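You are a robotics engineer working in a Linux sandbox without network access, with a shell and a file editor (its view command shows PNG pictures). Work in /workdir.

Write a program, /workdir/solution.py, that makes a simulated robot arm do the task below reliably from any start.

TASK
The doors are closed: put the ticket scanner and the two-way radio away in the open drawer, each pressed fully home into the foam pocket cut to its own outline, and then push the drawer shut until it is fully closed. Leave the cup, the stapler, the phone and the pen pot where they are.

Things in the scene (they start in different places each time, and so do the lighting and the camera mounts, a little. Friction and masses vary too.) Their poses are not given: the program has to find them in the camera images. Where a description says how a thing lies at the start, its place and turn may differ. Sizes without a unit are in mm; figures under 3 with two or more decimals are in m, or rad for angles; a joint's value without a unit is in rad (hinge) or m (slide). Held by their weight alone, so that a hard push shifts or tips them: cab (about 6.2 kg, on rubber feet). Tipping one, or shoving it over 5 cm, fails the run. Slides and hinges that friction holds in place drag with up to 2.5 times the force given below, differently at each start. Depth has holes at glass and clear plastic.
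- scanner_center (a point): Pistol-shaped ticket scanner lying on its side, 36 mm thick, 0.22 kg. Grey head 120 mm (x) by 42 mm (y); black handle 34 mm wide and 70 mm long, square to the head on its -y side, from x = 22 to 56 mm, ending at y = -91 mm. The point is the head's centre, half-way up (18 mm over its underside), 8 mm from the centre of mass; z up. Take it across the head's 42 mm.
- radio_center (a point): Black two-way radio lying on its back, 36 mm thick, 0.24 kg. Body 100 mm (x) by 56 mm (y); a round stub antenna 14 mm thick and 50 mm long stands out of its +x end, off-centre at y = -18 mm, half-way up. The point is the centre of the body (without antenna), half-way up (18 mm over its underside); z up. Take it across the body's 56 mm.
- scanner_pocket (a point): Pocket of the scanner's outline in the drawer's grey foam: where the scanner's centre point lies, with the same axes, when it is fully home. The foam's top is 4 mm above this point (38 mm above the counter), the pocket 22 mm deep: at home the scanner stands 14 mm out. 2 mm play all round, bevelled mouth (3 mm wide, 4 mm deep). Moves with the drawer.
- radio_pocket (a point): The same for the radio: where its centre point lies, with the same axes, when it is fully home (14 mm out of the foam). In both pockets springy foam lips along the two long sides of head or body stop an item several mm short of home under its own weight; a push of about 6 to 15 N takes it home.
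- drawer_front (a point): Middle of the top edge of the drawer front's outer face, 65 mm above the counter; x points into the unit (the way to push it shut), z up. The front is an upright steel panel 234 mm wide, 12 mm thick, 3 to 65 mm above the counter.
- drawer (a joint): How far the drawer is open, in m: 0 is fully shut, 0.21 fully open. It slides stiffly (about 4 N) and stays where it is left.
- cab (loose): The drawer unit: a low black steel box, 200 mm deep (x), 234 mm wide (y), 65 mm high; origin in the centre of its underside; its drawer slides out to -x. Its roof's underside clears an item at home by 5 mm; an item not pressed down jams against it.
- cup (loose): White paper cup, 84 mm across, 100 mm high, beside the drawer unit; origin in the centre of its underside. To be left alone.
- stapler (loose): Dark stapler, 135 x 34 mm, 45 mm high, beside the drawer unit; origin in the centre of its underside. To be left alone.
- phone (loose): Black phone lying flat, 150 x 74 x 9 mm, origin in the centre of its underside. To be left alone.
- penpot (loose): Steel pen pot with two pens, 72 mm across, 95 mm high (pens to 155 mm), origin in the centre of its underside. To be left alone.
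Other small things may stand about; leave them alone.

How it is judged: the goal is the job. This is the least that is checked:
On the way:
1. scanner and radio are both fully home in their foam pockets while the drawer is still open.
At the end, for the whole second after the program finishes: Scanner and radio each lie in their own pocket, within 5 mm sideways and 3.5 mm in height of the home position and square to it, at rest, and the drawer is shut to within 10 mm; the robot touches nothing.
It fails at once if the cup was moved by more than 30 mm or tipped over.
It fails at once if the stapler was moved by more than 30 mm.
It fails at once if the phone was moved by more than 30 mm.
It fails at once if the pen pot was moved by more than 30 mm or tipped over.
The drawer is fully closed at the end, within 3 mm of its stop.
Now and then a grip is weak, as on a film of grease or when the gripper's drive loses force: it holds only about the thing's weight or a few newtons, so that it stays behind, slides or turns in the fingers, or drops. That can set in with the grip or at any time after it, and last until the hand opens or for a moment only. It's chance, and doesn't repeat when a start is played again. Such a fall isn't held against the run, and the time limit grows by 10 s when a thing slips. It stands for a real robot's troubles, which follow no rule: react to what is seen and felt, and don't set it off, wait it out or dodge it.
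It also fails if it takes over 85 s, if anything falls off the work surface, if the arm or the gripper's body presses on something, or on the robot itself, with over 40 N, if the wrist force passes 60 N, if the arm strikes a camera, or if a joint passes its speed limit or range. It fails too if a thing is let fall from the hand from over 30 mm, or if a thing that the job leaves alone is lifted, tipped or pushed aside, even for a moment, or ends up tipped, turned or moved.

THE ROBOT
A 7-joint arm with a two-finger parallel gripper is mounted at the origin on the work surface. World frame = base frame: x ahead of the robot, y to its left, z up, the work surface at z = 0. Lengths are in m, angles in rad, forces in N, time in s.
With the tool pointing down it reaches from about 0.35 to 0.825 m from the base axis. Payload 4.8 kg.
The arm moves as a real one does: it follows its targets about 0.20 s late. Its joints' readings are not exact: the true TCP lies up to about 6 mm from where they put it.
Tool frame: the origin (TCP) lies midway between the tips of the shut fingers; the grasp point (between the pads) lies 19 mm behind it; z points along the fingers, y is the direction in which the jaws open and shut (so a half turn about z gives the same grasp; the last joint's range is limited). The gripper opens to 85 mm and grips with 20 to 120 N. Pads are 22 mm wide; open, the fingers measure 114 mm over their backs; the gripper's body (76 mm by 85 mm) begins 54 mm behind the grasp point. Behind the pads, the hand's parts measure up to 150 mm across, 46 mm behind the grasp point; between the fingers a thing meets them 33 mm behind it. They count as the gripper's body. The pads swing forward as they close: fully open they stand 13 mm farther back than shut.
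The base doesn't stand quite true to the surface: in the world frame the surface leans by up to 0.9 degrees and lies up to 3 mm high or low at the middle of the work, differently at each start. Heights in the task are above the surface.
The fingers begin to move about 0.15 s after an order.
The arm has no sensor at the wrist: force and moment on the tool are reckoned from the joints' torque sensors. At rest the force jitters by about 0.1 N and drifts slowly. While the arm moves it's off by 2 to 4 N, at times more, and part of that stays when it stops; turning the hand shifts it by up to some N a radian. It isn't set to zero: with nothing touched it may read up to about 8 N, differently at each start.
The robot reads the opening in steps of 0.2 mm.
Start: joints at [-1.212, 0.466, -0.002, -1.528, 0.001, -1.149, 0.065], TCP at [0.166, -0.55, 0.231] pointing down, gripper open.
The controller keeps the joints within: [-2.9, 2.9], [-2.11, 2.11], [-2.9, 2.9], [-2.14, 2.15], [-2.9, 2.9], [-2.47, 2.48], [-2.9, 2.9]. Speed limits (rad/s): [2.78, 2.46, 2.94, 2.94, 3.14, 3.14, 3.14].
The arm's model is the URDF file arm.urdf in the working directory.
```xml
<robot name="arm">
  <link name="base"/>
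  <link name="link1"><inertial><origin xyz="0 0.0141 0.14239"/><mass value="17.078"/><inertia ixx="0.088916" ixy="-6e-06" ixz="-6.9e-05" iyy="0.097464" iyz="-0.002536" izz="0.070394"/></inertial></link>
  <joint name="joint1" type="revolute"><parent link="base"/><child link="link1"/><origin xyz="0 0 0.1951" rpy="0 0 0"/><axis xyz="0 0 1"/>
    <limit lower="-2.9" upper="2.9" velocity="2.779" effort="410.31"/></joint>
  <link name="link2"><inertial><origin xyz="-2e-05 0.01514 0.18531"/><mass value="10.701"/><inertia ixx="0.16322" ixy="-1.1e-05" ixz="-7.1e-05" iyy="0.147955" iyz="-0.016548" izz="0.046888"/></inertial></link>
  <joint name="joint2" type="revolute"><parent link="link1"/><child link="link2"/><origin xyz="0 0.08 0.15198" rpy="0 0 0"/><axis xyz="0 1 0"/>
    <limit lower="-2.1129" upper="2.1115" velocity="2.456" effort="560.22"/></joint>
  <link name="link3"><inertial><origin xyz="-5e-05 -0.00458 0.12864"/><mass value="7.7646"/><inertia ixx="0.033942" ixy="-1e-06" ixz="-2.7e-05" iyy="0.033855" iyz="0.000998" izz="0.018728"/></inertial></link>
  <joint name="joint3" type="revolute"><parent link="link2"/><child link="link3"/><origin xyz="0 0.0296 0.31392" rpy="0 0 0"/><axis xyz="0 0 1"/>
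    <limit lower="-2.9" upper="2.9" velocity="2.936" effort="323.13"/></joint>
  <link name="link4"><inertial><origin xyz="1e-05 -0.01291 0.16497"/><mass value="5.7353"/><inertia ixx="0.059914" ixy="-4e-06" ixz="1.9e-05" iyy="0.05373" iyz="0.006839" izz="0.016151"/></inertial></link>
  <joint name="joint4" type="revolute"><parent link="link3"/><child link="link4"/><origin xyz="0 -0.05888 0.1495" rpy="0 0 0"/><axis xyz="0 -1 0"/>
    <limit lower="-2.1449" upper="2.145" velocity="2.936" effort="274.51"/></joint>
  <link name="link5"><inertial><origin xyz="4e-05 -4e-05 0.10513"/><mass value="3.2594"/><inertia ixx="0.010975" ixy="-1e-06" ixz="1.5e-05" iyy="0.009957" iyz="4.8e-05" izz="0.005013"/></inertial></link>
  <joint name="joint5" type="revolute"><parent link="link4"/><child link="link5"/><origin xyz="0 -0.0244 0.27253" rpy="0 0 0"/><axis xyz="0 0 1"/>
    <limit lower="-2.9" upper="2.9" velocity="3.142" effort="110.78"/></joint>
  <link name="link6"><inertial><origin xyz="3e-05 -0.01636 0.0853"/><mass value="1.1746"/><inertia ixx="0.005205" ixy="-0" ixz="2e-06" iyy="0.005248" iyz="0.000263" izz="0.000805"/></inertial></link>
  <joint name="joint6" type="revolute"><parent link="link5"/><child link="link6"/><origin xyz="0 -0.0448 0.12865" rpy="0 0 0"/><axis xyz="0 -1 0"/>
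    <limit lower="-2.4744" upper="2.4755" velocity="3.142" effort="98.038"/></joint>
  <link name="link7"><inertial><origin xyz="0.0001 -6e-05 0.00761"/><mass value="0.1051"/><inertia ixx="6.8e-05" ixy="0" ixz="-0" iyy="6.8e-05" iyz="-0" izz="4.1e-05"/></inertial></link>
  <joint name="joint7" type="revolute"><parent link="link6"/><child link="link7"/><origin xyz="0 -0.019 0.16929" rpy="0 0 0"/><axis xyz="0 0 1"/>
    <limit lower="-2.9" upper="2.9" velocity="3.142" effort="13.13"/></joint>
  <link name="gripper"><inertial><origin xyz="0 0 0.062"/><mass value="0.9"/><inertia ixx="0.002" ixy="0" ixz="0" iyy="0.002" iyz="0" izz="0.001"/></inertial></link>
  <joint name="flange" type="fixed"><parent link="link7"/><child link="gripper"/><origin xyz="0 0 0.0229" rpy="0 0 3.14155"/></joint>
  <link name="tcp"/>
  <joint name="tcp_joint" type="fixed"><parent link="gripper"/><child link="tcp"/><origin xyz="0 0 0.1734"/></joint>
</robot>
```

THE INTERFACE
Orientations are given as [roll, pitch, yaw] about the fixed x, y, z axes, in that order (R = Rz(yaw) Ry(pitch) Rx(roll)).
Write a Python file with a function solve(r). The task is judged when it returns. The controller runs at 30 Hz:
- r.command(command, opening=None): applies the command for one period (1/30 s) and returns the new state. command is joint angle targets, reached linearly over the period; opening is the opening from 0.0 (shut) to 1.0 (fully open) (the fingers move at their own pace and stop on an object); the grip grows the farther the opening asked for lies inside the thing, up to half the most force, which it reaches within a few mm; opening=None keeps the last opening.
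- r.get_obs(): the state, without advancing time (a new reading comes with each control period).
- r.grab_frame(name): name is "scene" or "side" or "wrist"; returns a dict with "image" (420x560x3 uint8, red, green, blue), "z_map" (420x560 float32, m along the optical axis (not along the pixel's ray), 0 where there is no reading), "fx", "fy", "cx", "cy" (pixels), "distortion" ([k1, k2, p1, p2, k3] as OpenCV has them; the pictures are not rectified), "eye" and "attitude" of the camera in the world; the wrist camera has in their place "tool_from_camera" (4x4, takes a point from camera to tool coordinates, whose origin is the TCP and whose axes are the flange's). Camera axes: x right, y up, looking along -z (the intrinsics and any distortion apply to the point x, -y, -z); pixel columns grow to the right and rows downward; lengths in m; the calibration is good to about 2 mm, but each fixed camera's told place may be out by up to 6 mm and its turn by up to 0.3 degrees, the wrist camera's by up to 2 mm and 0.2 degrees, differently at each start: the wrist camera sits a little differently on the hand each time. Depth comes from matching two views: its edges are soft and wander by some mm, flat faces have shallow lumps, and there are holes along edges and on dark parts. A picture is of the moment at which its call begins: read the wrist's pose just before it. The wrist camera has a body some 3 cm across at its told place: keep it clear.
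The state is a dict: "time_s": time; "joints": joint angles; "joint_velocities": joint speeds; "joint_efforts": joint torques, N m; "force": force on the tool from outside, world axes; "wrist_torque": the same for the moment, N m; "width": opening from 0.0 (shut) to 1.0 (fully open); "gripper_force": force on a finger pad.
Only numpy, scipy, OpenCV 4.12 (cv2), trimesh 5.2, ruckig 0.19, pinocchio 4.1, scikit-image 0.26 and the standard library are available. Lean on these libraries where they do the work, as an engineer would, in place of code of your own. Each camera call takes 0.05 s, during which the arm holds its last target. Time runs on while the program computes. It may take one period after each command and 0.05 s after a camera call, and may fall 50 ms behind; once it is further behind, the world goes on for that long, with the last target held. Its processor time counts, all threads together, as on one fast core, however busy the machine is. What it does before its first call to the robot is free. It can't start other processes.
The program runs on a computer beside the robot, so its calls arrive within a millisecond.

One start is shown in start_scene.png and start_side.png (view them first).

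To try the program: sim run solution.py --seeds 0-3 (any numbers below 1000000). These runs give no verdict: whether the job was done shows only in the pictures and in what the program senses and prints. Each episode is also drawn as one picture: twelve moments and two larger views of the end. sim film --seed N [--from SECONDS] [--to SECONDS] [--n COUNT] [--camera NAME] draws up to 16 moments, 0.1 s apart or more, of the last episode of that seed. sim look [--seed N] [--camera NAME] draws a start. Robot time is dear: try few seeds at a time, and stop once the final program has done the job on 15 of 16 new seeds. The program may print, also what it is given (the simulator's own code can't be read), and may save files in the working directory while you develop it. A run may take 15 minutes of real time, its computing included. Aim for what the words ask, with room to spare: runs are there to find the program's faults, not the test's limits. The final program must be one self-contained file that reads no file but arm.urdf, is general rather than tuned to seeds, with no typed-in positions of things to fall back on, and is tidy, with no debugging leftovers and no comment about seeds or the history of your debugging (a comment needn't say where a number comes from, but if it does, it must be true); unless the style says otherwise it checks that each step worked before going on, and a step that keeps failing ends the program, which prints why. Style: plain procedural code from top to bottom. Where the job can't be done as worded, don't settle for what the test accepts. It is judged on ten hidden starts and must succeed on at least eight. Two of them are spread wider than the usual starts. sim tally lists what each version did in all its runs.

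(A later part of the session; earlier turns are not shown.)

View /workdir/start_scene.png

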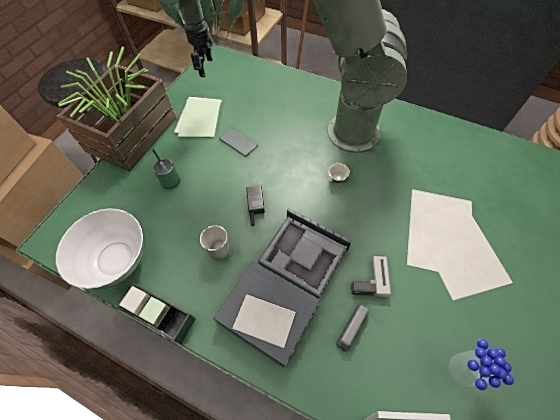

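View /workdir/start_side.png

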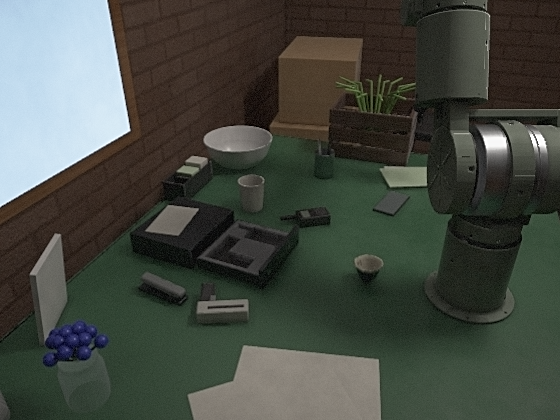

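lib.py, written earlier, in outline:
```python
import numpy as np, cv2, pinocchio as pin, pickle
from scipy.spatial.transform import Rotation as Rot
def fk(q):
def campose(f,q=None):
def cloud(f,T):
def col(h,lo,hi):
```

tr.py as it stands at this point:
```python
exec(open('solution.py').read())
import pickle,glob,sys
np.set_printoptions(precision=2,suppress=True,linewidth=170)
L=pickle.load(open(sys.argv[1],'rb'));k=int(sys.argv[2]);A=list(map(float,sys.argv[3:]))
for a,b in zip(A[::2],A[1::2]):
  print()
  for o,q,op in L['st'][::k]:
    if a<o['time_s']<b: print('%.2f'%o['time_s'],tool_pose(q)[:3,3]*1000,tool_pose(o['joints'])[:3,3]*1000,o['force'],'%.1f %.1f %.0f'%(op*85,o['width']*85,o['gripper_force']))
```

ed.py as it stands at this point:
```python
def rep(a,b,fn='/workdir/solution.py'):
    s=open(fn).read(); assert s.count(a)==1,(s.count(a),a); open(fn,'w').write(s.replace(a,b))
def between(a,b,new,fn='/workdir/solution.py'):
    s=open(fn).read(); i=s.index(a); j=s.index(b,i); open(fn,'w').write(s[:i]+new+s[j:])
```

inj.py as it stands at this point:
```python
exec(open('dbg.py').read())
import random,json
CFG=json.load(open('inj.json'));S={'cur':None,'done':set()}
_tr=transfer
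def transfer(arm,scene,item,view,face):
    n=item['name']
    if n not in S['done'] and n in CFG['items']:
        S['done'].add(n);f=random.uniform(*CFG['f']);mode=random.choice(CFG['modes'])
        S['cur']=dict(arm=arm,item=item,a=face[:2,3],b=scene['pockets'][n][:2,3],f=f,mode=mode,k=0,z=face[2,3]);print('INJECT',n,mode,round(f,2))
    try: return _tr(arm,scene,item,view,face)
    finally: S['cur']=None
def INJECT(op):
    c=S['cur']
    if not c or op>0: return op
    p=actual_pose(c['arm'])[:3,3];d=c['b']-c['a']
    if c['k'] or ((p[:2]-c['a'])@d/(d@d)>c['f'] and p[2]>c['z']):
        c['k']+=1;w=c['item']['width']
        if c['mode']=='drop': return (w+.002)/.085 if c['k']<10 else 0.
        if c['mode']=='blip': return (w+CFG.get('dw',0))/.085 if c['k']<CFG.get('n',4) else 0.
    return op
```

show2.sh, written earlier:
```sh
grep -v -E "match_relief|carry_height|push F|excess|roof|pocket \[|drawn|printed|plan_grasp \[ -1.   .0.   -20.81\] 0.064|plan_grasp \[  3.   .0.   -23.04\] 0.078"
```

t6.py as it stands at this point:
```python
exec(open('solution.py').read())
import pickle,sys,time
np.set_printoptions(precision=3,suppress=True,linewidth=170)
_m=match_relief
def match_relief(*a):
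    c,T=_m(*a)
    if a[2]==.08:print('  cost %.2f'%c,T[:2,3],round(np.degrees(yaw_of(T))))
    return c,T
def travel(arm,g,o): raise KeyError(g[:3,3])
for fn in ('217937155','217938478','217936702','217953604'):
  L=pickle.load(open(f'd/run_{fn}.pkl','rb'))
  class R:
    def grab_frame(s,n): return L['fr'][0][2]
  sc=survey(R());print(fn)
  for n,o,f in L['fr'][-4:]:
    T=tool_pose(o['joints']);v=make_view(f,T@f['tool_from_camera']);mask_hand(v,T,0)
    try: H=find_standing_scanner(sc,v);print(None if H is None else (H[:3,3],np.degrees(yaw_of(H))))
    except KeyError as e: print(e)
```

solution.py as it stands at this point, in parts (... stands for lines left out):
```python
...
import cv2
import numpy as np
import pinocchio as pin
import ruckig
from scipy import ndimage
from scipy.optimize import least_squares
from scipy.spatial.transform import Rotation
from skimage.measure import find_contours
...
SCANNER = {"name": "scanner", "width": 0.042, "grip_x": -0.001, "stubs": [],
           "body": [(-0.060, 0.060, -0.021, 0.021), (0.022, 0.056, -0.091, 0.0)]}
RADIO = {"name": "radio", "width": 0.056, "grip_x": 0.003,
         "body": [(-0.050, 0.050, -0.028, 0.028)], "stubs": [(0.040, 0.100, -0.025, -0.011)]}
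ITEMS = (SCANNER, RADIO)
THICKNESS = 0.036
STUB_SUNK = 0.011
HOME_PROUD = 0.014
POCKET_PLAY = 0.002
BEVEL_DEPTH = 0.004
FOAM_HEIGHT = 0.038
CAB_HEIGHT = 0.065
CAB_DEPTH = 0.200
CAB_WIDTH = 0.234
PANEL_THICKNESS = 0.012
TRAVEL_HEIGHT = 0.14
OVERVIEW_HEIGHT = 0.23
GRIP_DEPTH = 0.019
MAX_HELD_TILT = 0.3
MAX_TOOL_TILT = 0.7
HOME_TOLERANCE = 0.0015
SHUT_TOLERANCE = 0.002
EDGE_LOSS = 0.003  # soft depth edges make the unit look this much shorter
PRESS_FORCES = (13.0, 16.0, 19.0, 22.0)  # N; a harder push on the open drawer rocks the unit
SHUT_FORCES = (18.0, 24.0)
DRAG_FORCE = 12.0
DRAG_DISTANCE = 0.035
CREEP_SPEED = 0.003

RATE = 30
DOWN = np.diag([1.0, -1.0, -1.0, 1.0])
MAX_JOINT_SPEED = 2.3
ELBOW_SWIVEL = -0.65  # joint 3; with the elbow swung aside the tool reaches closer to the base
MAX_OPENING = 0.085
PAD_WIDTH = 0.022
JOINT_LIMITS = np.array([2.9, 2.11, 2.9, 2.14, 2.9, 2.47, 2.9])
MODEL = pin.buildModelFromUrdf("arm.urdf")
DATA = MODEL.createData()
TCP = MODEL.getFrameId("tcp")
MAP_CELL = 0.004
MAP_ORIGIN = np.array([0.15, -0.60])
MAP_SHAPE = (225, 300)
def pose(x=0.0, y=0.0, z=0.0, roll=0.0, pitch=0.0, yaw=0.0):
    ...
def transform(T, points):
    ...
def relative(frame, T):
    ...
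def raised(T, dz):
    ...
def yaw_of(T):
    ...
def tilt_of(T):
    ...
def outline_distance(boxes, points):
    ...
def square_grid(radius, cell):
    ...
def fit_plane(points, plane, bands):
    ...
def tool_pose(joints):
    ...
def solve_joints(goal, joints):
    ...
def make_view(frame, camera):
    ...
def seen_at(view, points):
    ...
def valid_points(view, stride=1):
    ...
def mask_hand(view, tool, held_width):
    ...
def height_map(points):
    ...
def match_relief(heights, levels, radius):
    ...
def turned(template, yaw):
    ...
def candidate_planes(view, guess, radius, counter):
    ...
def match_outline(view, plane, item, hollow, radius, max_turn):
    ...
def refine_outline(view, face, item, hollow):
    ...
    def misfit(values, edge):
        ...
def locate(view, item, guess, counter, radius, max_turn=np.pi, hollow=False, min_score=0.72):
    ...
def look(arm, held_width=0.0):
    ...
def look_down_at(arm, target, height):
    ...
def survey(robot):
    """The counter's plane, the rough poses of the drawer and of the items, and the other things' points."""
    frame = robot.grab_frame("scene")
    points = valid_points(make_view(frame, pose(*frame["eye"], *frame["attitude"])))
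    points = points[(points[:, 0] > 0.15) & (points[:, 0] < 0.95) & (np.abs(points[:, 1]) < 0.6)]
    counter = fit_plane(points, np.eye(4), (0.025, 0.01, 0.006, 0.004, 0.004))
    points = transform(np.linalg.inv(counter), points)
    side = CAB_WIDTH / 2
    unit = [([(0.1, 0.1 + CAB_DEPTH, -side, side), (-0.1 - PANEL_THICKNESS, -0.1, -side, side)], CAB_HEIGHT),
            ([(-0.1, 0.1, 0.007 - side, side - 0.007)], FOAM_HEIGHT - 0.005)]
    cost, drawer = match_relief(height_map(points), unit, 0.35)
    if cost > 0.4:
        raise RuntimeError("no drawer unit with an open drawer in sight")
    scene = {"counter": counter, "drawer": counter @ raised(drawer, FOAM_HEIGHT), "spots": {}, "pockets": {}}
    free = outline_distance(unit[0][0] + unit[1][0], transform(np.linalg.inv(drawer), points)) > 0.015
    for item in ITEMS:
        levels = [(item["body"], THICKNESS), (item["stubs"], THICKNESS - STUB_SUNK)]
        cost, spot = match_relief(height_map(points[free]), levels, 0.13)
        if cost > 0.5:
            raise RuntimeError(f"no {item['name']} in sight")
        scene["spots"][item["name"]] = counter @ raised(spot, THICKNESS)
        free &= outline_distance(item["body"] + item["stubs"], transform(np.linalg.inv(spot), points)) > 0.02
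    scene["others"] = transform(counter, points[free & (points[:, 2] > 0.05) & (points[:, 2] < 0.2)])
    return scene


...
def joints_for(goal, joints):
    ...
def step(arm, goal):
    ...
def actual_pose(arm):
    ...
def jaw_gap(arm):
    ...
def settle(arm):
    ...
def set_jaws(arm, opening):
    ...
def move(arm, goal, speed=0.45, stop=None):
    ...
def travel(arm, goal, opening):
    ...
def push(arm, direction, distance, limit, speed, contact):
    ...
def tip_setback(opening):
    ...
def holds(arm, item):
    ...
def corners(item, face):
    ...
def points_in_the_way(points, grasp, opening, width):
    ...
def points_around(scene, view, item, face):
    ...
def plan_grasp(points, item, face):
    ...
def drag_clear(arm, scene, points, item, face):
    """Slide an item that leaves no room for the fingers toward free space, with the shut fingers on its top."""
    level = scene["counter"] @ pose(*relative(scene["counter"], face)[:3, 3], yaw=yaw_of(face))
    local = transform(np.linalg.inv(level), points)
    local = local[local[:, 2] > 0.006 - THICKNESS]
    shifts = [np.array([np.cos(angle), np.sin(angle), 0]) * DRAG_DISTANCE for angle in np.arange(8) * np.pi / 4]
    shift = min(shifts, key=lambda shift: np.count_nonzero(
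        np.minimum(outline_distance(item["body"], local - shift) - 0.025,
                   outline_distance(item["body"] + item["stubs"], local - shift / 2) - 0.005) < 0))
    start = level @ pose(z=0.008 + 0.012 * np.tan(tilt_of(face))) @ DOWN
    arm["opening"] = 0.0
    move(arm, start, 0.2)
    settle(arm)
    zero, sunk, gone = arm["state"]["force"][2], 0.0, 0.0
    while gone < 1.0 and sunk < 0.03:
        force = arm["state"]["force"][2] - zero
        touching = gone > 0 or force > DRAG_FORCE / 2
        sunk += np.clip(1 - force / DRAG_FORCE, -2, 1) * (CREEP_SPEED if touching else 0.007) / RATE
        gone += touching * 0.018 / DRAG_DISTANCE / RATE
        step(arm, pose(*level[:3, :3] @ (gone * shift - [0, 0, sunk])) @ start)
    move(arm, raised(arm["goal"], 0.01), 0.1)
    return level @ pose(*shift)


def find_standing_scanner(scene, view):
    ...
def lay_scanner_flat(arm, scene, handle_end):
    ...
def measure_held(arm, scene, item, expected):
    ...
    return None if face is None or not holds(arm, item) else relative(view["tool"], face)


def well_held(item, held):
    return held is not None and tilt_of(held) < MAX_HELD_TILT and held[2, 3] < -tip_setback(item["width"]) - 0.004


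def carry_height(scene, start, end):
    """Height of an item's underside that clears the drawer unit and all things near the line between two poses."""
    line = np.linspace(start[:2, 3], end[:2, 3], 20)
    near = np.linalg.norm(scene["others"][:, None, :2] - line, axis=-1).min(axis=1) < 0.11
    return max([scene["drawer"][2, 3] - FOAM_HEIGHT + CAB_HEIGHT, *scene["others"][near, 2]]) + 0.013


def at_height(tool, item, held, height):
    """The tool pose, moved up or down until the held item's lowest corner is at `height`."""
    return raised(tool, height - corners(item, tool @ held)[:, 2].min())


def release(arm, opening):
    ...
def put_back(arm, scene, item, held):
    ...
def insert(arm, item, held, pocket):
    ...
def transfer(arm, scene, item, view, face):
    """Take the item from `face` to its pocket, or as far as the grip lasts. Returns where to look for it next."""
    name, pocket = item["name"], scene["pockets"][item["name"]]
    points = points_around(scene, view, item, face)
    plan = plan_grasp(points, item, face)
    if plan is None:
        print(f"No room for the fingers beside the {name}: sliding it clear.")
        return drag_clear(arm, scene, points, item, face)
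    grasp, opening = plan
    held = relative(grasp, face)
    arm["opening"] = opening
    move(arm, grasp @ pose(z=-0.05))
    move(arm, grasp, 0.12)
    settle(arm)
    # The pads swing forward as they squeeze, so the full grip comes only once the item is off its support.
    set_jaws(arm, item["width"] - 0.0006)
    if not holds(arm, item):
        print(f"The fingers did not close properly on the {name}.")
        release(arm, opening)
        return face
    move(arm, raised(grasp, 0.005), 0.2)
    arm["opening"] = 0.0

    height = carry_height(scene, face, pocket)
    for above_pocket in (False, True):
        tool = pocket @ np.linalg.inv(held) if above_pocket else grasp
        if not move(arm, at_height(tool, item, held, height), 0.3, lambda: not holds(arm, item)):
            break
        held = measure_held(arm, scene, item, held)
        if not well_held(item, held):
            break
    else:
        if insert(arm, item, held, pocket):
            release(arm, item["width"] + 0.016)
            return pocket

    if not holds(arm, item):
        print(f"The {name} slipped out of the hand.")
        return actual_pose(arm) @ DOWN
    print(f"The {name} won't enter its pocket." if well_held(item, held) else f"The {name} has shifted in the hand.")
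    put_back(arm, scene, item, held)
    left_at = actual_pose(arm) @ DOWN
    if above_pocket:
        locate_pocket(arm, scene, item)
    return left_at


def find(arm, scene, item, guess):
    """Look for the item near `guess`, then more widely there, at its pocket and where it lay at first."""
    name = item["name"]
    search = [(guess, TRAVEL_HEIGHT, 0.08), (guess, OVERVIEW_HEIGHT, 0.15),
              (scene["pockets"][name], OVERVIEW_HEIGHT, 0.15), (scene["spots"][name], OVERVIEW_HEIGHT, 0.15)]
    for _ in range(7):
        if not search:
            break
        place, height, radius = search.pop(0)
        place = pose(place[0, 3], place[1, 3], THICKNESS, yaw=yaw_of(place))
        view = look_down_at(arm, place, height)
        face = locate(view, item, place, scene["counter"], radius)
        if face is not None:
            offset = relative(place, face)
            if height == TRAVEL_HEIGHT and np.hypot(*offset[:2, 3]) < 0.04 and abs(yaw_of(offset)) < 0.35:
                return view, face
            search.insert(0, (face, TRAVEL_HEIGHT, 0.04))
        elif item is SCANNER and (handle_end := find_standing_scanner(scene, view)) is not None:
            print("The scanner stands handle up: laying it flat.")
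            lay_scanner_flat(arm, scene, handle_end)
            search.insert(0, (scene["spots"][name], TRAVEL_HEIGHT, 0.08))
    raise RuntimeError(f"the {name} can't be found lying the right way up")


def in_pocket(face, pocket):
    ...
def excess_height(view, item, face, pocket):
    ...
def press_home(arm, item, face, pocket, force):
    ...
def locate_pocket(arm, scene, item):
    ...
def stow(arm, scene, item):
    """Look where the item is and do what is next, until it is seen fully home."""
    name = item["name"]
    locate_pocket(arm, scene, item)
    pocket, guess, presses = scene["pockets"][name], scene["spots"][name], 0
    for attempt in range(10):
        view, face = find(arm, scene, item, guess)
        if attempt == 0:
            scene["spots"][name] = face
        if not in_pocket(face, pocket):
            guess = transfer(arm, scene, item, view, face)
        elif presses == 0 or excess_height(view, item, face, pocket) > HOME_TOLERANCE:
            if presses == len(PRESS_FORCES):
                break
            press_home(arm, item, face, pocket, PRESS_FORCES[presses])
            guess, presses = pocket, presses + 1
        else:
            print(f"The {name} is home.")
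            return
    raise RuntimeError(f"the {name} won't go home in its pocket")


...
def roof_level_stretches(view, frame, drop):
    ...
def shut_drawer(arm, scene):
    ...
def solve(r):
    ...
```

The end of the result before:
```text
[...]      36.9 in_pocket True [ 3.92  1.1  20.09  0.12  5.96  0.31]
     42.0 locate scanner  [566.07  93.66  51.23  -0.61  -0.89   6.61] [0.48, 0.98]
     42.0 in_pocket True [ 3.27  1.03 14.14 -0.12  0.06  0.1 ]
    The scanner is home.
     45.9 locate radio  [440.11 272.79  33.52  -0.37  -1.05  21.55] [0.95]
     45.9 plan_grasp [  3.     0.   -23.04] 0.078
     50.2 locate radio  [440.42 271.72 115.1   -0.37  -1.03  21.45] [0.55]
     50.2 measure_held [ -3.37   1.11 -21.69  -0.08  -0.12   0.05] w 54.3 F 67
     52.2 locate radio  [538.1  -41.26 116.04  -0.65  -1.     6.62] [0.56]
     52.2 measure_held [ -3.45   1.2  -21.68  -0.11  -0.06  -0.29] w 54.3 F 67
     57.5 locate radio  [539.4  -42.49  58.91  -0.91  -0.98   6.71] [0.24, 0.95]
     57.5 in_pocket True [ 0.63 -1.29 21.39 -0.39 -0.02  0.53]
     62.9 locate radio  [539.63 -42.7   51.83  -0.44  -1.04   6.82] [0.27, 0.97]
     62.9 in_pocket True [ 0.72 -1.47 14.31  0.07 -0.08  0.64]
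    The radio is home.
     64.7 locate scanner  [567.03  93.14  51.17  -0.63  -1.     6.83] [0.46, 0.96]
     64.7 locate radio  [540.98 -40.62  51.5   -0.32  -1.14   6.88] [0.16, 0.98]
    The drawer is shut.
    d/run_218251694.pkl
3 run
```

```bash
cd /workdir; cat > fr.py <<'E'
import pickle,cv2,numpy as np,sys
from lib import *
im=[]
for a in sys.argv[1:]:
    f,k=a.split(':');n,o,fr=pickle.load(open(f'd/run_{f}.pkl','rb'))['fr'][int(k)]
    im.append(np.vstack([fr['image'][...,::-1],col(cloud(fr,campose(fr,o['joints']))[...,2],-.01,.12)]))
cv2.imwrite('m.png',np.hstack(im))
E
python fr.py 218202244:-3 218202244:-2 218202244:-1; python tr.py d/run_218202244.pkl 3 19.5 23;  python tr.py d/run_218251694.pkl 4 19.5 24; python tr.py d/run_218257554.pkl 3 30.4 34
```

View /workdir/m.png

```text

19.56 [606.17 182.85  46.98] [604.43 187.23  67.81] [-1.98 -0.25 -0.48] 0.0 0.0 0
19.66 [606.19 182.31  41.26] [604.3  185.16  54.17] [-2.03  1.84 -1.69] 0.0 0.0 0
19.76 [606.2  182.12  39.31] [604.66 183.23  45.23] [-3.27 -1.04 -1.32] 0.0 0.0 0
19.86 [606.2  182.1   39.12] [605.31 182.28  40.96] [-1.57 -0.91 -0.4 ] 0.0 0.0 0
19.96 [606.2  182.1   39.12] [606.1  182.26  40.16] [-1.34 -1.32  0.15] 0.0 -0.0 0
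20.06 [606.2  182.1   39.12] [606.53 182.41  40.08] [-1.43 -1.33  0.11] 0.0 -0.0 0
20.16 [606.2  182.1   39.12] [606.6  182.47  40.02] [-1.65 -1.02 -0.31] 0.0 -0.0 0
20.26 [606.2  182.1   39.12] [606.57 182.45  39.97] [-1.58 -0.69 -0.18] 0.0 -0.0 0
20.36 [606.2  182.1   38.42] [606.57 182.42  39.95] [-1.8  -0.66 -0.41] 0.0 -0.0 0
20.46 [606.2  182.09  37.72] [606.68 182.47  39.92] [-1.92 -1.11 -0.67] 0.0 -0.0 0
20.56 [606.21 182.09  37.02] [606.76 182.52  39.56] [-2.34 -1.03  0.24] 0.0 -0.0 0
20.66 [606.21 182.08  36.34] [606.58 182.37  38.48] [-2.9  -0.59  0.1 ] 0.0 -0.0 0
20.76 [606.21 182.08  35.65] [606.29 182.14  37.15] [-2.84  0.29  0.39] 0.0 -0.0 0
20.86 [606.21 182.08  34.99] [606.1  181.97  36.05] [-3.53  0.35  1.08] 0.0 -0.0 0
20.96 [606.21 182.07  34.35] [606.09 181.95  35.33] [-4.03  0.81  0.59] 0.0 -0.0 0
21.06 [606.21 182.07  33.7 ] [606.18 182.01  34.85] [-3.96  0.87  1.14] 0.0 -0.0 0
21.16 [606.21 182.06  33.07] [606.27 182.07  34.39] [-3.71  1.73  1.16] 0.0 -0.0 0
21.26 [606.21 182.06  32.47] [606.28 182.09  33.8 ] [-2.79  1.72  1.75] 0.0 -0.0 0
21.36 [606.21 182.05  31.85] [606.26 182.07  33.12] [-3.07  1.17  1.26] 0.0 -0.0 0
21.46 [606.21 182.05  31.25] [606.22 182.04  32.42] [-2.7   0.94  1.33] 0.0 -0.0 0
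21.56 [606.21 182.05  30.62] [606.21 182.02  31.77] [-3.53  1.06  1.26] 0.0 -0.0 0
21.66 [606.22 182.04  30.03] [606.25 182.    31.27] [-5.21  2.29 14.59] 0.0 0.0 7
21.76 [604.94 183.32  30.26] [606.24 182.02  31.2 ] [-5.99  1.95 26.12] 0.0 0.0 13
21.86 [603.67 184.59  30.62] [606.31 182.02  31.19] [-10.38   1.29  28.87] 0.0 0.0 14
21.96 [602.39 185.86  31.13] [606.26 181.95  31.06] [-8.    9.91 53.65] 0.0 0.0 27

19.62 [ 538.08 -127.46   44.47] [ 537.09 -126.97   44.71] [ 1.03  2.15 -0.57] 0.0 0.0 0
19.75 [ 538.09 -127.46   44.  ] [ 538.24 -126.95   45.08] [ 1.11  1.37 -0.19] 0.0 0.0 0
19.88 [ 538.09 -127.46   43.07] [ 538.52 -126.91   45.09] [ 1.01  1.21 -0.4 ] 0.0 0.0 0
20.02 [ 538.1  -127.46   42.13] [ 538.6  -127.07   44.36] [ 0.58  1.12 -0.34] 0.0 0.0 0
20.15 [ 538.11 -127.46   41.2 ] [ 538.19 -127.4    42.85] [ 0.73  1.17 -0.1 ] 0.0 0.0 0
20.28 [ 538.11 -127.46   40.27] [ 537.87 -127.81   41.44] [0.55 1.17 0.34] 0.0 0.0 0
20.42 [ 538.12 -127.46   39.34] [ 537.94 -127.92   40.6 ] [0.14 0.98 0.35] 0.0 0.0 0
20.55 [ 538.13 -127.46   38.42] [ 538.15 -127.82   39.92] [0.37 1.48 0.53] 0.0 0.0 0
20.68 [ 538.13 -127.46   37.51] [ 538.24 -127.76   39.07] [1.14 2.09 0.61] 0.0 0.0 0
20.82 [ 538.14 -127.46   36.59] [ 538.24 -127.71   38.07] [0.4  2.13 0.16] 0.0 0.0 0
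20.95 [ 538.14 -127.47   35.68] [ 538.25 -127.66   37.1 ] [0.85 2.18 0.46] 0.0 0.0 0
21.08 [ 538.15 -127.47   34.8 ] [ 538.31 -127.6    36.19] [1.17 1.63 1.41] 0.0 0.0 0
21.22 [ 538.16 -127.47   33.97] [ 538.36 -127.57   35.42] [-0.42  2.57 16.94] 0.0 0.0 8
21.35 [ 539.88 -129.14   34.58] [ 538.39 -127.58   35.31] [-3.91  4.19 36.8 ] 0.0 0.0 18
21.48 [ 541.6  -130.81   35.17] [ 539.65 -128.61   35.42] [-3.81  5.73 20.94] 0.0 0.0 10
21.62 [ 543.32 -132.48   35.38] [ 542.11 -130.71   35.48] [-2.46  5.41 14.77] 0.0 0.0 7
21.75 [ 545.04 -134.15   35.44] [ 544.77 -132.96   35.53] [-0.32  4.25 12.37] 0.0 0.0 6
21.88 [ 546.77 -135.82   35.44] [ 546.39 -134.39   35.55] [-0.44  3.73 11.78] 0.0 0.0 6
22.02 [ 548.49 -137.49   35.44] [ 548.18 -135.91   35.56] [-1.26  4.46 11.85] 0.0 0.0 6
22.15 [ 550.21 -139.16   35.43] [ 549.98 -137.44   35.56] [-2.38  3.4  12.12] 0.0 0.0 6
22.28 [ 551.94 -140.83   35.44] [ 551.79 -138.97   35.57] [-2.22  3.95 13.62] 0.0 0.0 7
22.42 [ 553.66 -142.5    35.52] [ 553.59 -140.51   35.59] [-2.44  4.12 14.23] 0.0 0.0 7
22.55 [ 555.38 -144.16   35.59] [ 555.41 -142.04   35.6 ] [-2.79  4.29 13.13] 0.0 0.0 7
22.68 [ 557.11 -145.83   35.62] [ 557.22 -143.6    35.62] [-0.6   4.03 12.7 ] 0.0 0.0 6
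22.82 [ 558.83 -147.5    35.66] [ 559.02 -145.14   35.63] [-1.    5.34 13.87] 0.0 0.0 7
22.95 [ 560.55 -149.17   35.72] [ 560.83 -146.67   35.65] [-1.9   4.39 13.19] 0.0 0.0 6
23.08 [ 562.28 -150.84   35.77] [ 562.65 -148.21   35.67] [-1.9   4.03 13.08] 0.0 0.0 6
23.22 [ 563.57 -152.1    35.81] [ 564.45 -149.76   35.68] [-1.69  3.87 12.85] 0.0 0.0 6
23.35 [ 563.57 -152.1    36.65] [ 566.08 -151.14   35.68] [-2.57  4.16 16.06] 0.0 0.0 8
23.48 [ 563.57 -152.1    39.86] [ 566.63 -151.56   35.75] [-0.27  2.3   5.77] 0.0 -0.0 3
23.62 [ 563.57 -152.1    43.69] [ 564.85 -152.     36.07] [2.   1.39 0.34] 0.0 0.0 0
23.75 [ 563.57 -152.1    45.64] [ 562.41 -152.63   37.83] [ 2.49  0.35 -1.25] 0.0 0.0 0
23.88 [ 563.57 -152.1    45.83] [ 563.1  -152.66   42.52] [-0.05 -0.47  0.78] 85.0 0.0 0

30.55 [453.22 160.83  93.04] [452.83 160.85  93.14] [2.35 1.35 0.32] 0.0 40.6 62
30.65 [455.15 157.49  93.04] [452.82 160.75  92.81] [1.73 1.29 0.32] 0.0 40.6 62
30.75 [460.1  148.92  93.06] [453.06 160.92  92.84] [1.63 2.12 0.07] 0.0 40.6 62
30.85 [468.36 134.63  93.08] [455.21 158.1   93.2 ] [1.18 3.14 1.62] 0.0 40.6 62
30.95 [479.89 114.68  93.11] [460.98 148.53  93.61] [0.06 3.87 1.53] 0.0 40.6 62
31.05 [493.92  90.38  93.15] [469.76 133.12  93.85] [-0.77  3.4   1.08] 0.0 40.6 62
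31.15 [508.88  64.48  93.19] [481.26 112.8   94.01] [1.49 1.18 0.02] 0.0 40.6 62
31.25 [523.83  38.61  93.23] [494.92  88.59  94.15] [-0.56  3.42 -2.12] 0.0 40.6 62
31.35 [537.77  14.49  93.27] [509.45  62.39  94.17] [ 1.78  2.9  -0.64] 0.0 40.6 62
31.45 [549.11  -5.16  93.3 ] [523.79  36.07  94.08] [ 0.71  1.49 -1.83] 0.0 40.6 62
31.55 [557.18 -19.12  93.32] [536.97  12.39  93.69] [-0.47  1.23  1.04] 0.0 41.0 45
31.65 [561.94 -27.36  93.33] [547.68  -7.06  93.15] [1.86 2.6  0.97] 0.0 41.0 39
31.75 [563.73 -30.45  93.34] [555.33 -20.97  92.65] [3.11 1.37 0.71] 0.0 41.0 39
31.85 [563.96 -30.85  93.34] [560.17 -27.91  92.38] [2.89 1.94 0.59] 0.0 41.0 39
31.95 [563.96 -30.85  93.34] [562.38 -30.26  92.87] [ 3.17  1.59 -0.15] 0.0 41.0 39
32.05 [563.96 -30.85  93.34] [563.04 -30.28  93.23] [ 3.06  1.87 -0.94] 0.0 41.0 39
32.15 [563.96 -30.85  93.34] [563.29 -30.03  93.33] [ 3.05  1.74 -0.99] 0.0 41.0 39
32.30 [563.96 -30.85  93.33] [563.69 -30.31  93.47] [ 2.56  0.99 -0.76] 0.0 41.0 39
32.40 [563.96 -30.85  92.69] [563.83 -30.66  93.52] [ 1.78  1.35 -1.01] 0.0 41.0 39
32.50 [563.97 -30.86  89.85] [563.89 -30.83  93.51] [ 1.34  1.4  -1.26] 0.0 41.0 39
32.60 [563.99 -30.87  83.99] [564.05 -30.2   93.19] [ 0.39  1.51 -0.16] 0.0 41.0 39
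32.70 [564.02 -30.88  76.26] [564.06 -29.01  91.03] [-0.17  2.38  1.46] 0.0 41.0 39
32.80 [564.04 -30.89  68.32] [566.29 -29.19  85.6 ] [0.59 2.03 2.11] 0.0 41.0 39
32.90 [564.07 -30.9   61.82] [567.5  -29.42  77.46] [-0.08  1.36  1.93] 0.0 41.0 39
33.00 [564.08 -30.91  58.22] [567.45 -29.86  68.57] [1.32 0.85 0.91] 0.0 41.0 39
33.10 [564.08 -30.91  57.17] [564.95 -30.59  60.87] [ 1.96  0.65 -0.1 ] 0.0 41.0 39
33.20 [564.08 -30.91  57.11] [563.36 -31.03  56.94] [-0.49  0.85 -0.33] 0.0 41.0 39
33.30 [564.08 -30.91  57.11] [563.64 -30.95  56.4 ] [-0.95  1.14  0.3 ] 0.0 41.0 39
33.40 [564.08 -30.91  56.58] [563.96 -30.88  56.35] [-1.61  1.33  0.7 ] 0.0 41.0 39
33.50 [564.08 -30.91  55.25] [563.99 -30.85  56.23] [-1.6   1.17  0.54] 0.0 41.0 39
33.60 [564.08 -30.9   53.29] [564.18 -30.7   56.05] [-0.62  0.89  0.39] 0.0 41.0 39
33.70 [564.08 -30.9   51.29] [564.76 -30.38  55.84] [-0.03  0.89 -0.01] 0.0 41.0 39
33.80 [564.07 -30.89  49.29] [565.39 -30.03  55.23] [0.08 0.59 0.47] 0.0 41.0 39
33.90 [564.07 -30.89  47.29] [565.32 -29.95  53.17] [1.4  0.2  1.18] 0.0 41.0 39
```

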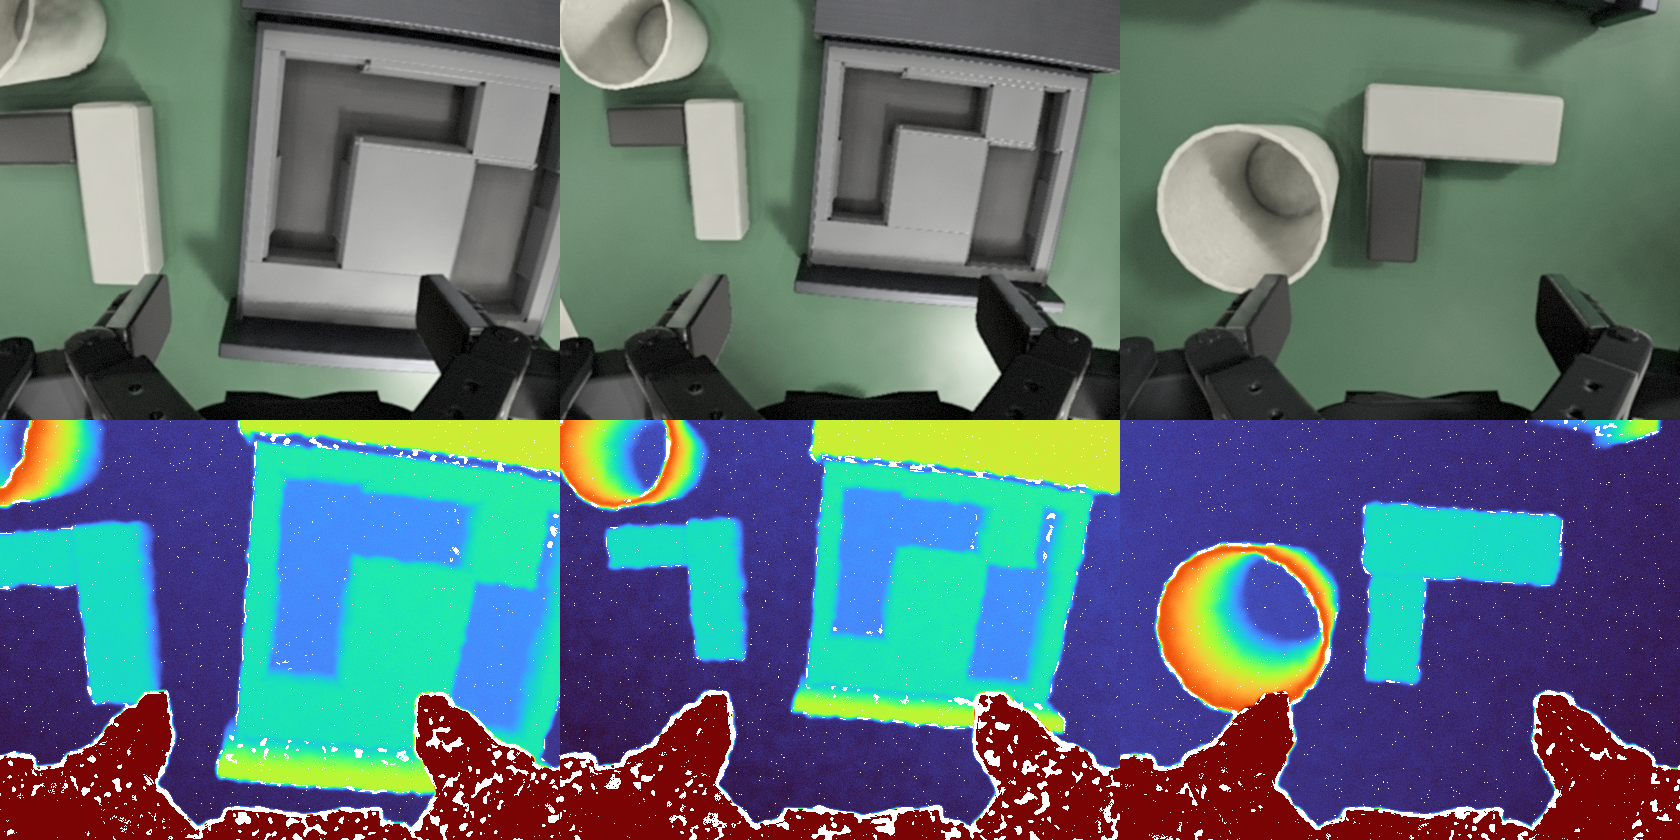

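```bash
cd /workdir; python - <<'E'
from ed import *
between('    start = level @ pose(z=0.008','    move(arm, raised(arm["goal"], 0.01)','''    gap = 0.008 + 0.012 * np.tan(tilt_of(face))
    arm["opening"] = 0.0
    move(arm, level @ pose(*-0.25 * shift) @ pose(z=gap) @ DOWN, 0.2)
    push(arm, -level[:3, 2], gap + 0.008, 6.0, 0.01, 0.006)
    settle(arm)
    start, zero, sunk = arm["goal"], arm["state"]["force"][2], 0.0
    for share in np.linspace(0, 1.25, 3 * RATE):
        force = arm["state"]["force"][2] - zero
        sunk += np.clip(1 - force / DRAG_FORCE, -3, 1) * 0.002 / RATE
        step(arm, pose(*level[:3, :3] @ (share * shift - [0, 0, sunk])) @ start)
        if force > 3 * DRAG_FORCE:
            break
''')
rep("DRAG_FORCE = 12.0","DRAG_FORCE = 10.0")
between('def carry_height','def at_height','''def carry_height(scene, item, start, end):
    """Height of the item's underside that clears the drawer unit and all it passes over between two poses."""
    heights = [scene["drawer"][2, 3] - FOAM_HEIGHT + CAB_HEIGHT]
    turn = yaw_of(relative(start, end))
    for share in np.linspace(0, 1, 20):
        place = pose(*start[:2, 3] + share * (end - start)[:2, 3], yaw=yaw_of(start) + share * turn)
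        distance = outline_distance(item["body"] + item["stubs"], transform(np.linalg.inv(place), scene["others"]))
        heights.extend(scene["others"][distance < 0.025, 2])
    return max(heights) + 0.013


''')
rep("carry_height(scene, face, pocket)","carry_height(scene, item, face, pocket)")
rep('''def find(arm,''','''def upside_down(view, item, face):
    mirrored = {part: [(x0, x1, -y1, -y0) for x0, x1, y0, y1 in item[part]] for part in ("body", "stubs")}
    return match_outline(view, face, mirrored, False, 0.06, np.pi)[0] > match_outline(view, face, item, False, 0.01, 0)[0] + 0.04


def find(arm,''')
rep('''        if face is not None:
            offset = relative(place, face)
''','''        if face is not None:
            offset = relative(place, face)
''')
rep('''        if not in_pocket(face, pocket):
''','''        if not in_pocket(face, pocket):
            if upside_down(view, item, face):
                raise RuntimeError(f"the {name} lies upside down and this hand can't turn it over")
''')
rep('''    return match_outline(view, face, mirrored, False, 0.06, np.pi)[0] > match_outline(view, face, item, False, 0.01, 0)[0] + 0.04
''','''    right_way_up = match_outline(view, face, item, False, 0.01, 0.0)[0]
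    return match_outline(view, face, mirrored, False, 0.06, np.pi)[0] > right_way_up + 0.04
''')
rep("this hand can't turn it over","the program can't turn it over")
rep('''        scene["spots"][item["name"]] = counter @ raised(spot, THICKNESS)
        free &= outline_distance(item["body"] + item["stubs"], transform(np.linalg.inv(spot), points)) > 0.02
''','''        free &= outline_distance(item["body"], transform(np.linalg.inv(spot), points)) > 0.02
        if relative(drawer, spot)[0, 0] < 0:  # a half turn is hard to tell from afar: the wrist camera will settle it
            spot = spot @ pose(yaw=np.pi)
        scene["spots"][item["name"]] = counter @ raised(spot, THICKNESS)
''')
E
cat > t7.py <<'E'
exec(open('solution.py').read())
import pickle,sys,time,glob
np.set_printoptions(precision=3,suppress=True,linewidth=170)
for fn in sorted(glob.glob('d/run*')):
  L=pickle.load(open(fn,'rb'))
  class R:
    def grab_frame(s,n): return L['fr'][0][2]
  _m=match_relief;C=[]
  def mr(*a):
    x=_m(*a);C.append((round(float(x[0]),2),round(np.degrees(yaw_of(x[1])))));return x
  match_relief=mr;sc=survey(R());match_relief=_m;print(fn,C)
for fn,k,it in (('218202244',-1,SCANNER),('217960139',-1,RADIO),('217809914',-1,SCANNER),('217953604',-1,SCANNER)):
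    n,o,f=pickle.load(open(f'd/run_{fn}.pkl','rb'))['fr'][k]
    T=tool_pose(o['joints']);v=make_view(f,T@f['tool_from_camera']);mask_hand(v,T,0)
    F=locate(v,it,pose(*T[:2,3],.036),np.eye(4),.08);t=time.process_time();print(upside_down(v,it,F),time.process_time()-t)
E
python t7.py
echo '{"items":["scanner","radio"],"f":[-0.1,0.6],"modes":["blip"],"dw":0.0,"n":14}' > inj.json
sim run inj.py --seeds 16-18 | sh show2.sh
```

```text
d/run_217436668.pkl [(0.11, 10), (0.19, 10), (0.17, -10)]
d/run_217583293.pkl [(0.11, -5), (0.24, -30), (0.17, -15)]
d/run_217642532.pkl [(0.11, 10), (0.19, 10), (0.17, -10)]
d/run_217762000.pkl [(0.13, -5), (0.2, 30), (0.28, -15)]
d/run_217764030.pkl [(0.1, 0), (0.19, 25), (0.21, -5)]
d/run_217764922.pkl [(0.11, -5), (0.21, -55), (0.27, -10)]
d/run_217767667.pkl [(0.11, -5), (0.24, -30), (0.17, -15)]
d/run_217809914.pkl [(0.11, 5), (0.2, -45), (0.2, -45)]
d/run_217825604.pkl [(0.12, 0), (0.29, 15), (0.2, -55)]
d/run_217837181.pkl [(0.12, 5), (0.21, -35), (0.24, -30)]
d/run_217847440.pkl [(0.1, -5), (0.2, 25), (0.2, -30)]
d/run_217936702.pkl [(0.11, -5), (0.2, 40), (0.23, -50)]
d/run_217937155.pkl [(0.12, -5), (0.19, -15), (0.25, -175)]
d/run_217938478.pkl [(0.11, -5), (0.28, 35), (0.22, 10)]
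d/run_217953604.pkl [(0.11, 5), (0.19, 5), (0.25, 20)]
d/run_217960139.pkl [(0.11, -5), (0.24, 35), (0.2, -45)]
d/run_218003424.pkl [(0.12, -10), (0.19, -15), (0.24, -5)]
d/run_218202244.pkl [(0.11, -5), (0.28, 35), (0.22, 10)]
d/run_218251694.pkl [(0.11, 5), (0.19, 5), (0.25, 20)]
d/run_218257554.pkl [(0.12, -5), (0.19, -15), (0.25, -175)]
True 0.08939289500000314
False 0.16305408699999902
False 0.09096794499999561
False 0.0911222450000011
seed 16: ran (69.83 s, 5.28 s of it while the program computed)
  peaks (forces smoothed over 0.04 s; joint_speed as a share of its limit): {'wrist_N': 20.59, 'joint_speed': 0.48}
      6.4 locate scanner  [ 465.48 -363.77   40.14   -0.53   -0.66  -49.42] [0.98]
    INJECT scanner blip 0.44
      6.4 plan_grasp [ -1.    -0.   -20.81] 0.064
     10.8 locate scanner  [ 464.36 -363.08  107.17   -0.73   -0.54  -49.27] [0.99, 0.88, 0.63]
     10.8 measure_held [ -0.03   0.54 -20.25  -0.23  -0.1   -0.16] w 40.5 F 63
    The scanner slipped out of the hand.
     14.7 locate scanner  None [0.55, 0.46, 0.68, 0.47, 0.2]
     16.6 locate scanner  [ 537.34 -131.12   76.68   -0.8    -0.23  -13.22] [0.58, 0.96]
     18.0 locate scanner  [ 535.38 -133.11   76.75   -0.79   -0.34  -13.1 ] [0.46, 0.98]
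     18.0 plan_grasp [ -1.    -0.   -20.81] 0.064
     22.3 locate scanner  [ 534.81 -133.45  103.45   -0.94    2.62  -13.09] [0.99, 0.88, 0.65]
     22.3 measure_held [  0.49   0.38 -16.45  -0.16  -2.98  -0.07] w 40.1 F 67
     23.9 locate scanner  [570.01 -38.3  107.41  -0.72  -0.29  -2.1 ] [0.65]
     23.9 measure_held [  0.54   0.23 -16.48  -0.14  -2.98  -0.07] w 40.1 F 67
     29.1 locate scanner  [572.15 -37.04  57.51   0.24   1.73  -2.32] [0.49, 0.99]
     29.1 in_pocket True [ 1.93  0.39 18.15  0.97  2.05 -0.28]
     34.0 locate scanner  [571.99 -36.38  53.96  -0.71  -0.32  -1.92] [0.48, 0.98]
     34.0 in_pocket True [ 1.73  1.08 14.61  0.01 -0.    0.1 ]
    The scanner is home.
     37.5 locate radio  [446.52 164.63  37.33   0.08  -0.53 -37.57] [0.94]
    INJECT radio blip 0.25
     37.5 plan_grasp [  3.    -0.   -23.04] 0.078
     42.2 locate radio  [446.46 164.18 105.89  -0.2   -0.69 -37.66] [0.95, 0.88, 0.56]
     42.2 measure_held [ -2.47   0.26 -21.84  -0.27   0.2    0.09] w 54.3 F 67
     44.6 locate radio  [ 525.97 -166.     95.9     0.87    9.01   -1.67] [0.61]
     44.6 measure_held [ -2.09   0.35 -10.24   1.3   -9.13  -0.52] w 53.5 F 64
     50.0 locate radio  [ 526.87 -166.96   58.76   -1.17   -0.45   -2.01] [0.25, 0.97]
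     50.0 in_pocket True [ 1.53 -0.43 18.01 -0.47 -0.1   0.3 ]
     55.8 locate radio  [ 527.49 -167.15   54.9    -0.68   -0.33   -1.92] [0.25, 0.96]
     55.8 in_pocket True [ 2.13 -0.54 14.15  0.03  0.02  0.4 ]
    The radio is home.
     57.5 locate scanner  [572.33 -37.28  53.31  -0.78  -0.33  -1.87] [0.45, 0.98]
     57.5 locate radio  [ 528.67 -166.26   54.46   -0.88   -0.34   -1.76] [0.18, 0.99]
    The drawer is shut.
    d/run_218421465.pkl
seed 17: stopped at 85.00 s: out of time (85.0 s, 6.62 s of it while the program computed)
  peaks (forces smoothed over 0.04 s; joint_speed as a share of its limit): {'wrist_N': 37.81, 'joint_speed': 0.49}
      6.7 locate scanner  [ 413.35 -258.66   35.16   -0.19   -0.46   22.43] [0.97]
    INJECT scanner blip 0.1
      6.7 plan_grasp [ -1.     0.   -20.81] 0.064
     11.0 locate scanner  [ 413.06 -259.2   113.86   -0.33   -0.42   22.32] [0.99, 0.88, 0.61]
     11.0 measure_held [  0.09   0.18 -19.94  -0.1   -0.19   0.08] w 40.5 F 63
    The scanner slipped out of the hand.
     14.2 locate scanner  [ 463.61 -139.11   36.76    0.22   -0.64    3.88] [0.78, 0.32, 0.44, 0.23, 0.33]
     16.6 locate scanner  [ 462.63 -141.38   36.69    0.14   -0.6     3.61] [0.94]
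    No room for the fingers beside the scanner: sliding it clear.
     26.9 locate scanner  [ 496.5  -170.48   36.43   -0.05   -0.54    3.44] [0.94, 0.84, 0.98]
     26.9 plan_grasp [ -1.    -0.   -20.81] 0.064
     31.1 locate scanner  [ 495.04 -170.99  130.31   -0.04   -0.48    3.28] [0.99, 0.88, 0.61]
     31.1 measure_held [ -0.55   0.23 -19.59  -0.02  -0.22   0.1 ] w 40.5 F 64
     33.3 locate scanner  [568.    64.98 131.59   0.39  -0.81  -2.11] [0.62]
     33.3 measure_held [ -0.59   0.24 -19.54  -0.04  -0.17   0.13] w 40.5 F 64
     38.7 locate scanner  [570.84  66.33  61.36   1.37   4.16  -1.9 ] [0.42, 0.98]
     38.7 in_pocket True [ 3.11  0.64 20.24  0.95  4.91  0.07]
     43.9 locate scanner  [570.47  66.82  55.37   0.42  -0.69  -2.04] [0.42, 0.99]
     43.9 in_pocket True [ 2.65  1.07 14.26 -0.    0.06 -0.04]
    The scanner is home.
     47.5 locate radio  [453.17 254.36  41.19   1.31  -0.1  -44.77] [0.96]
    INJECT radio blip 0.45
     47.5 plan_grasp [  3.     0.   -23.04] 0.078
     52.1 locate radio  [453.45 253.24 113.28   0.97  -0.23 -45.24] [0.96, 0.88, 0.54]
     52.1 measure_held [ -1.9    0.22 -22.39  -0.31   0.16   0.44] w 54.3 F 67
    The radio slipped out of the hand.
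     55.7 locate radio  [500.81   5.    90.74  -1.93  15.96 -10.45] [0.85, 0.44, 0.27, 0.35, 0.31]
     57.8 locate radio  [500.48   6.39  91.3   -1.86  15.96 -10.05] [0.95]
     57.8 plan_grasp [  3.     0.   -23.04] 0.078
     62.5 locate radio  [500.32   5.74 136.69  -1.88  15.9  -10.73] [0.95, 0.9, 0.54]
     62.5 measure_held [ -1.93   0.24 -20.54   0.16   0.06   0.61] w 54.3 F 68
     63.9 locate radio  [523.44 -63.12 113.8    0.13  -0.58  -1.85] [0.56]
     63.9 measure_held [ -2.07   0.42 -20.56   0.02   0.05   0.5 ] w 54.3 F 68
     69.1 locate radio  [523.48 -63.8   59.46   0.33  -0.76  -1.4 ] [0.24, 0.96]
     69.1 in_pocket True [ 0.23 -0.59 19.89 -0.08  0.    0.71]
     75.6 locate radio  [523.84 -63.92  53.76   0.28  -0.79  -1.31] [0.26, 0.97]
     75.6 in_pocket True [ 0.53 -0.74 14.18 -0.13 -0.03  0.8 ]
    The radio is home.
     77.3 locate scanner  [571.37  66.1   55.15   0.3   -0.59  -1.79] [0.39, 0.97]
     77.3 locate radio  [525.34 -62.86  53.49   0.57  -0.93  -2.85] [0.2, 0.99]
    d/run_218430315.pkl
seed 18: ran (74.68 s, 5.07 s of it while the program computed)
  peaks (forces smoothed over 0.04 s; joint_speed as a share of its limit): {'wrist_N': 22.73, 'joint_speed': 0.51}
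      6.8 locate scanner  [ 393.77 -161.93   37.38   -0.23   -1.09   -9.32] [0.98]
    INJECT scanner blip 0.6
      6.8 plan_grasp [ -1.    -0.   -20.81] 0.064
     11.2 locate scanner  [ 391.84 -162.68  113.61   -0.46   -0.84   -9.34] [0.99, 0.88, 0.63]
     11.2 measure_held [ -0.61   1.02 -19.75  -0.23  -0.23  -0.  ] w 40.5 F 64
     13.4 locate scanner  [588.43 168.23  42.11   0.23  -1.31  -6.5 ] [0.33, 0.38]
     13.4 measure_held None w 0.0 F 0
    The scanner slipped out of the hand.
     14.7 locate scanner  [533.07 102.33  77.11   0.18  -1.25  -9.3 ] [0.88]
     16.2 locate scanner  [532.5  101.16  77.4    0.05  -1.22  -8.93] [0.98]
     16.2 plan_grasp [ -1.     0.   -20.81] 0.064
     20.3 locate scanner  [531.63 100.54 114.42   0.06  -1.16  -9.02] [0.99, 0.89, 0.63]
     20.3 measure_held [  0.41   1.08 -20.12  -0.03  -0.05   0.1 ] w 40.5 F 63
     22.0 locate scanner  [553.8  149.22 114.61   0.07  -1.26  -6.93] [0.63]
     22.0 measure_held [  0.48   0.86 -20.09  -0.07  -0.04   0.11] w 40.5 F 63
     27.8 locate scanner  [557.38 150.15  61.92   0.26   4.88  -6.84] [0.48, 0.98]
     27.8 in_pocket True [ 3.84  1.12 20.27  0.07  6.18  0.04]
     33.0 locate scanner  [556.18 150.35  55.73   0.03  -1.25  -6.76] [0.47, 0.99]
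     33.0 in_pocket True [ 2.49  1.15 14.11 -0.15  0.04  0.14]
    The scanner is home.
     36.3 locate radio  [481.77 349.73  39.14  -0.42  -1.25  35.3 ] [0.95]
    INJECT radio blip -0.07
     36.3 plan_grasp [  3.    -0.   -23.04] 0.078
     40.8 locate radio  [491.55 331.12  39.06  -0.39  -1.33  15.59] [0.97, 0.88, 0.65]
     40.8 measure_held None w 40.3 F 0
    The radio slipped out of the hand.
     42.0 locate radio  [491.6  331.23  39.18  -0.11  -1.37  15.77] [0.95]
     42.0 plan_grasp [  3.    -0.   -23.04] 0.078
     46.7 locate radio  [490.98 329.4  114.3   -0.1   -1.34  15.81] [0.95, 0.88, 0.56]
     46.7 measure_held [ -3.84   1.17 -22.07   0.01  -0.02  -0.09] w 54.3 F 67
     49.0 locate radio  [499.06  25.75 115.64   0.15  -1.41  -7.5 ] [0.56]
     49.0 measure_held [ -4.07   0.8  -22.07  -0.02   0.02   0.42] w 54.3 F 67
     54.3 locate radio  [498.25  24.22  61.6    0.17  -1.24  -6.91] [0.25, 0.96]
     54.3 in_pocket True [-0.13 -0.53 21.36  0.04  0.08  0.16]
     59.9 locate radio  [498.39  23.93  54.88   0.14  -1.33  -6.61] [0.27, 0.97]
     59.9 in_pocket True [-0.11 -0.81 14.64  0.02 -0.    0.47]
    The radio is home.
     61.7 locate scanner  [556.84 149.47  55.7    0.07  -1.15  -6.8 ] [0.46, 0.97]
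     61.7 locate radio  [499.71  25.08  54.16   0.44  -1.22  -7.45] [0.18, 0.98]
    The drawer is shut.
    d/run_218422439.pkl
3 run
```

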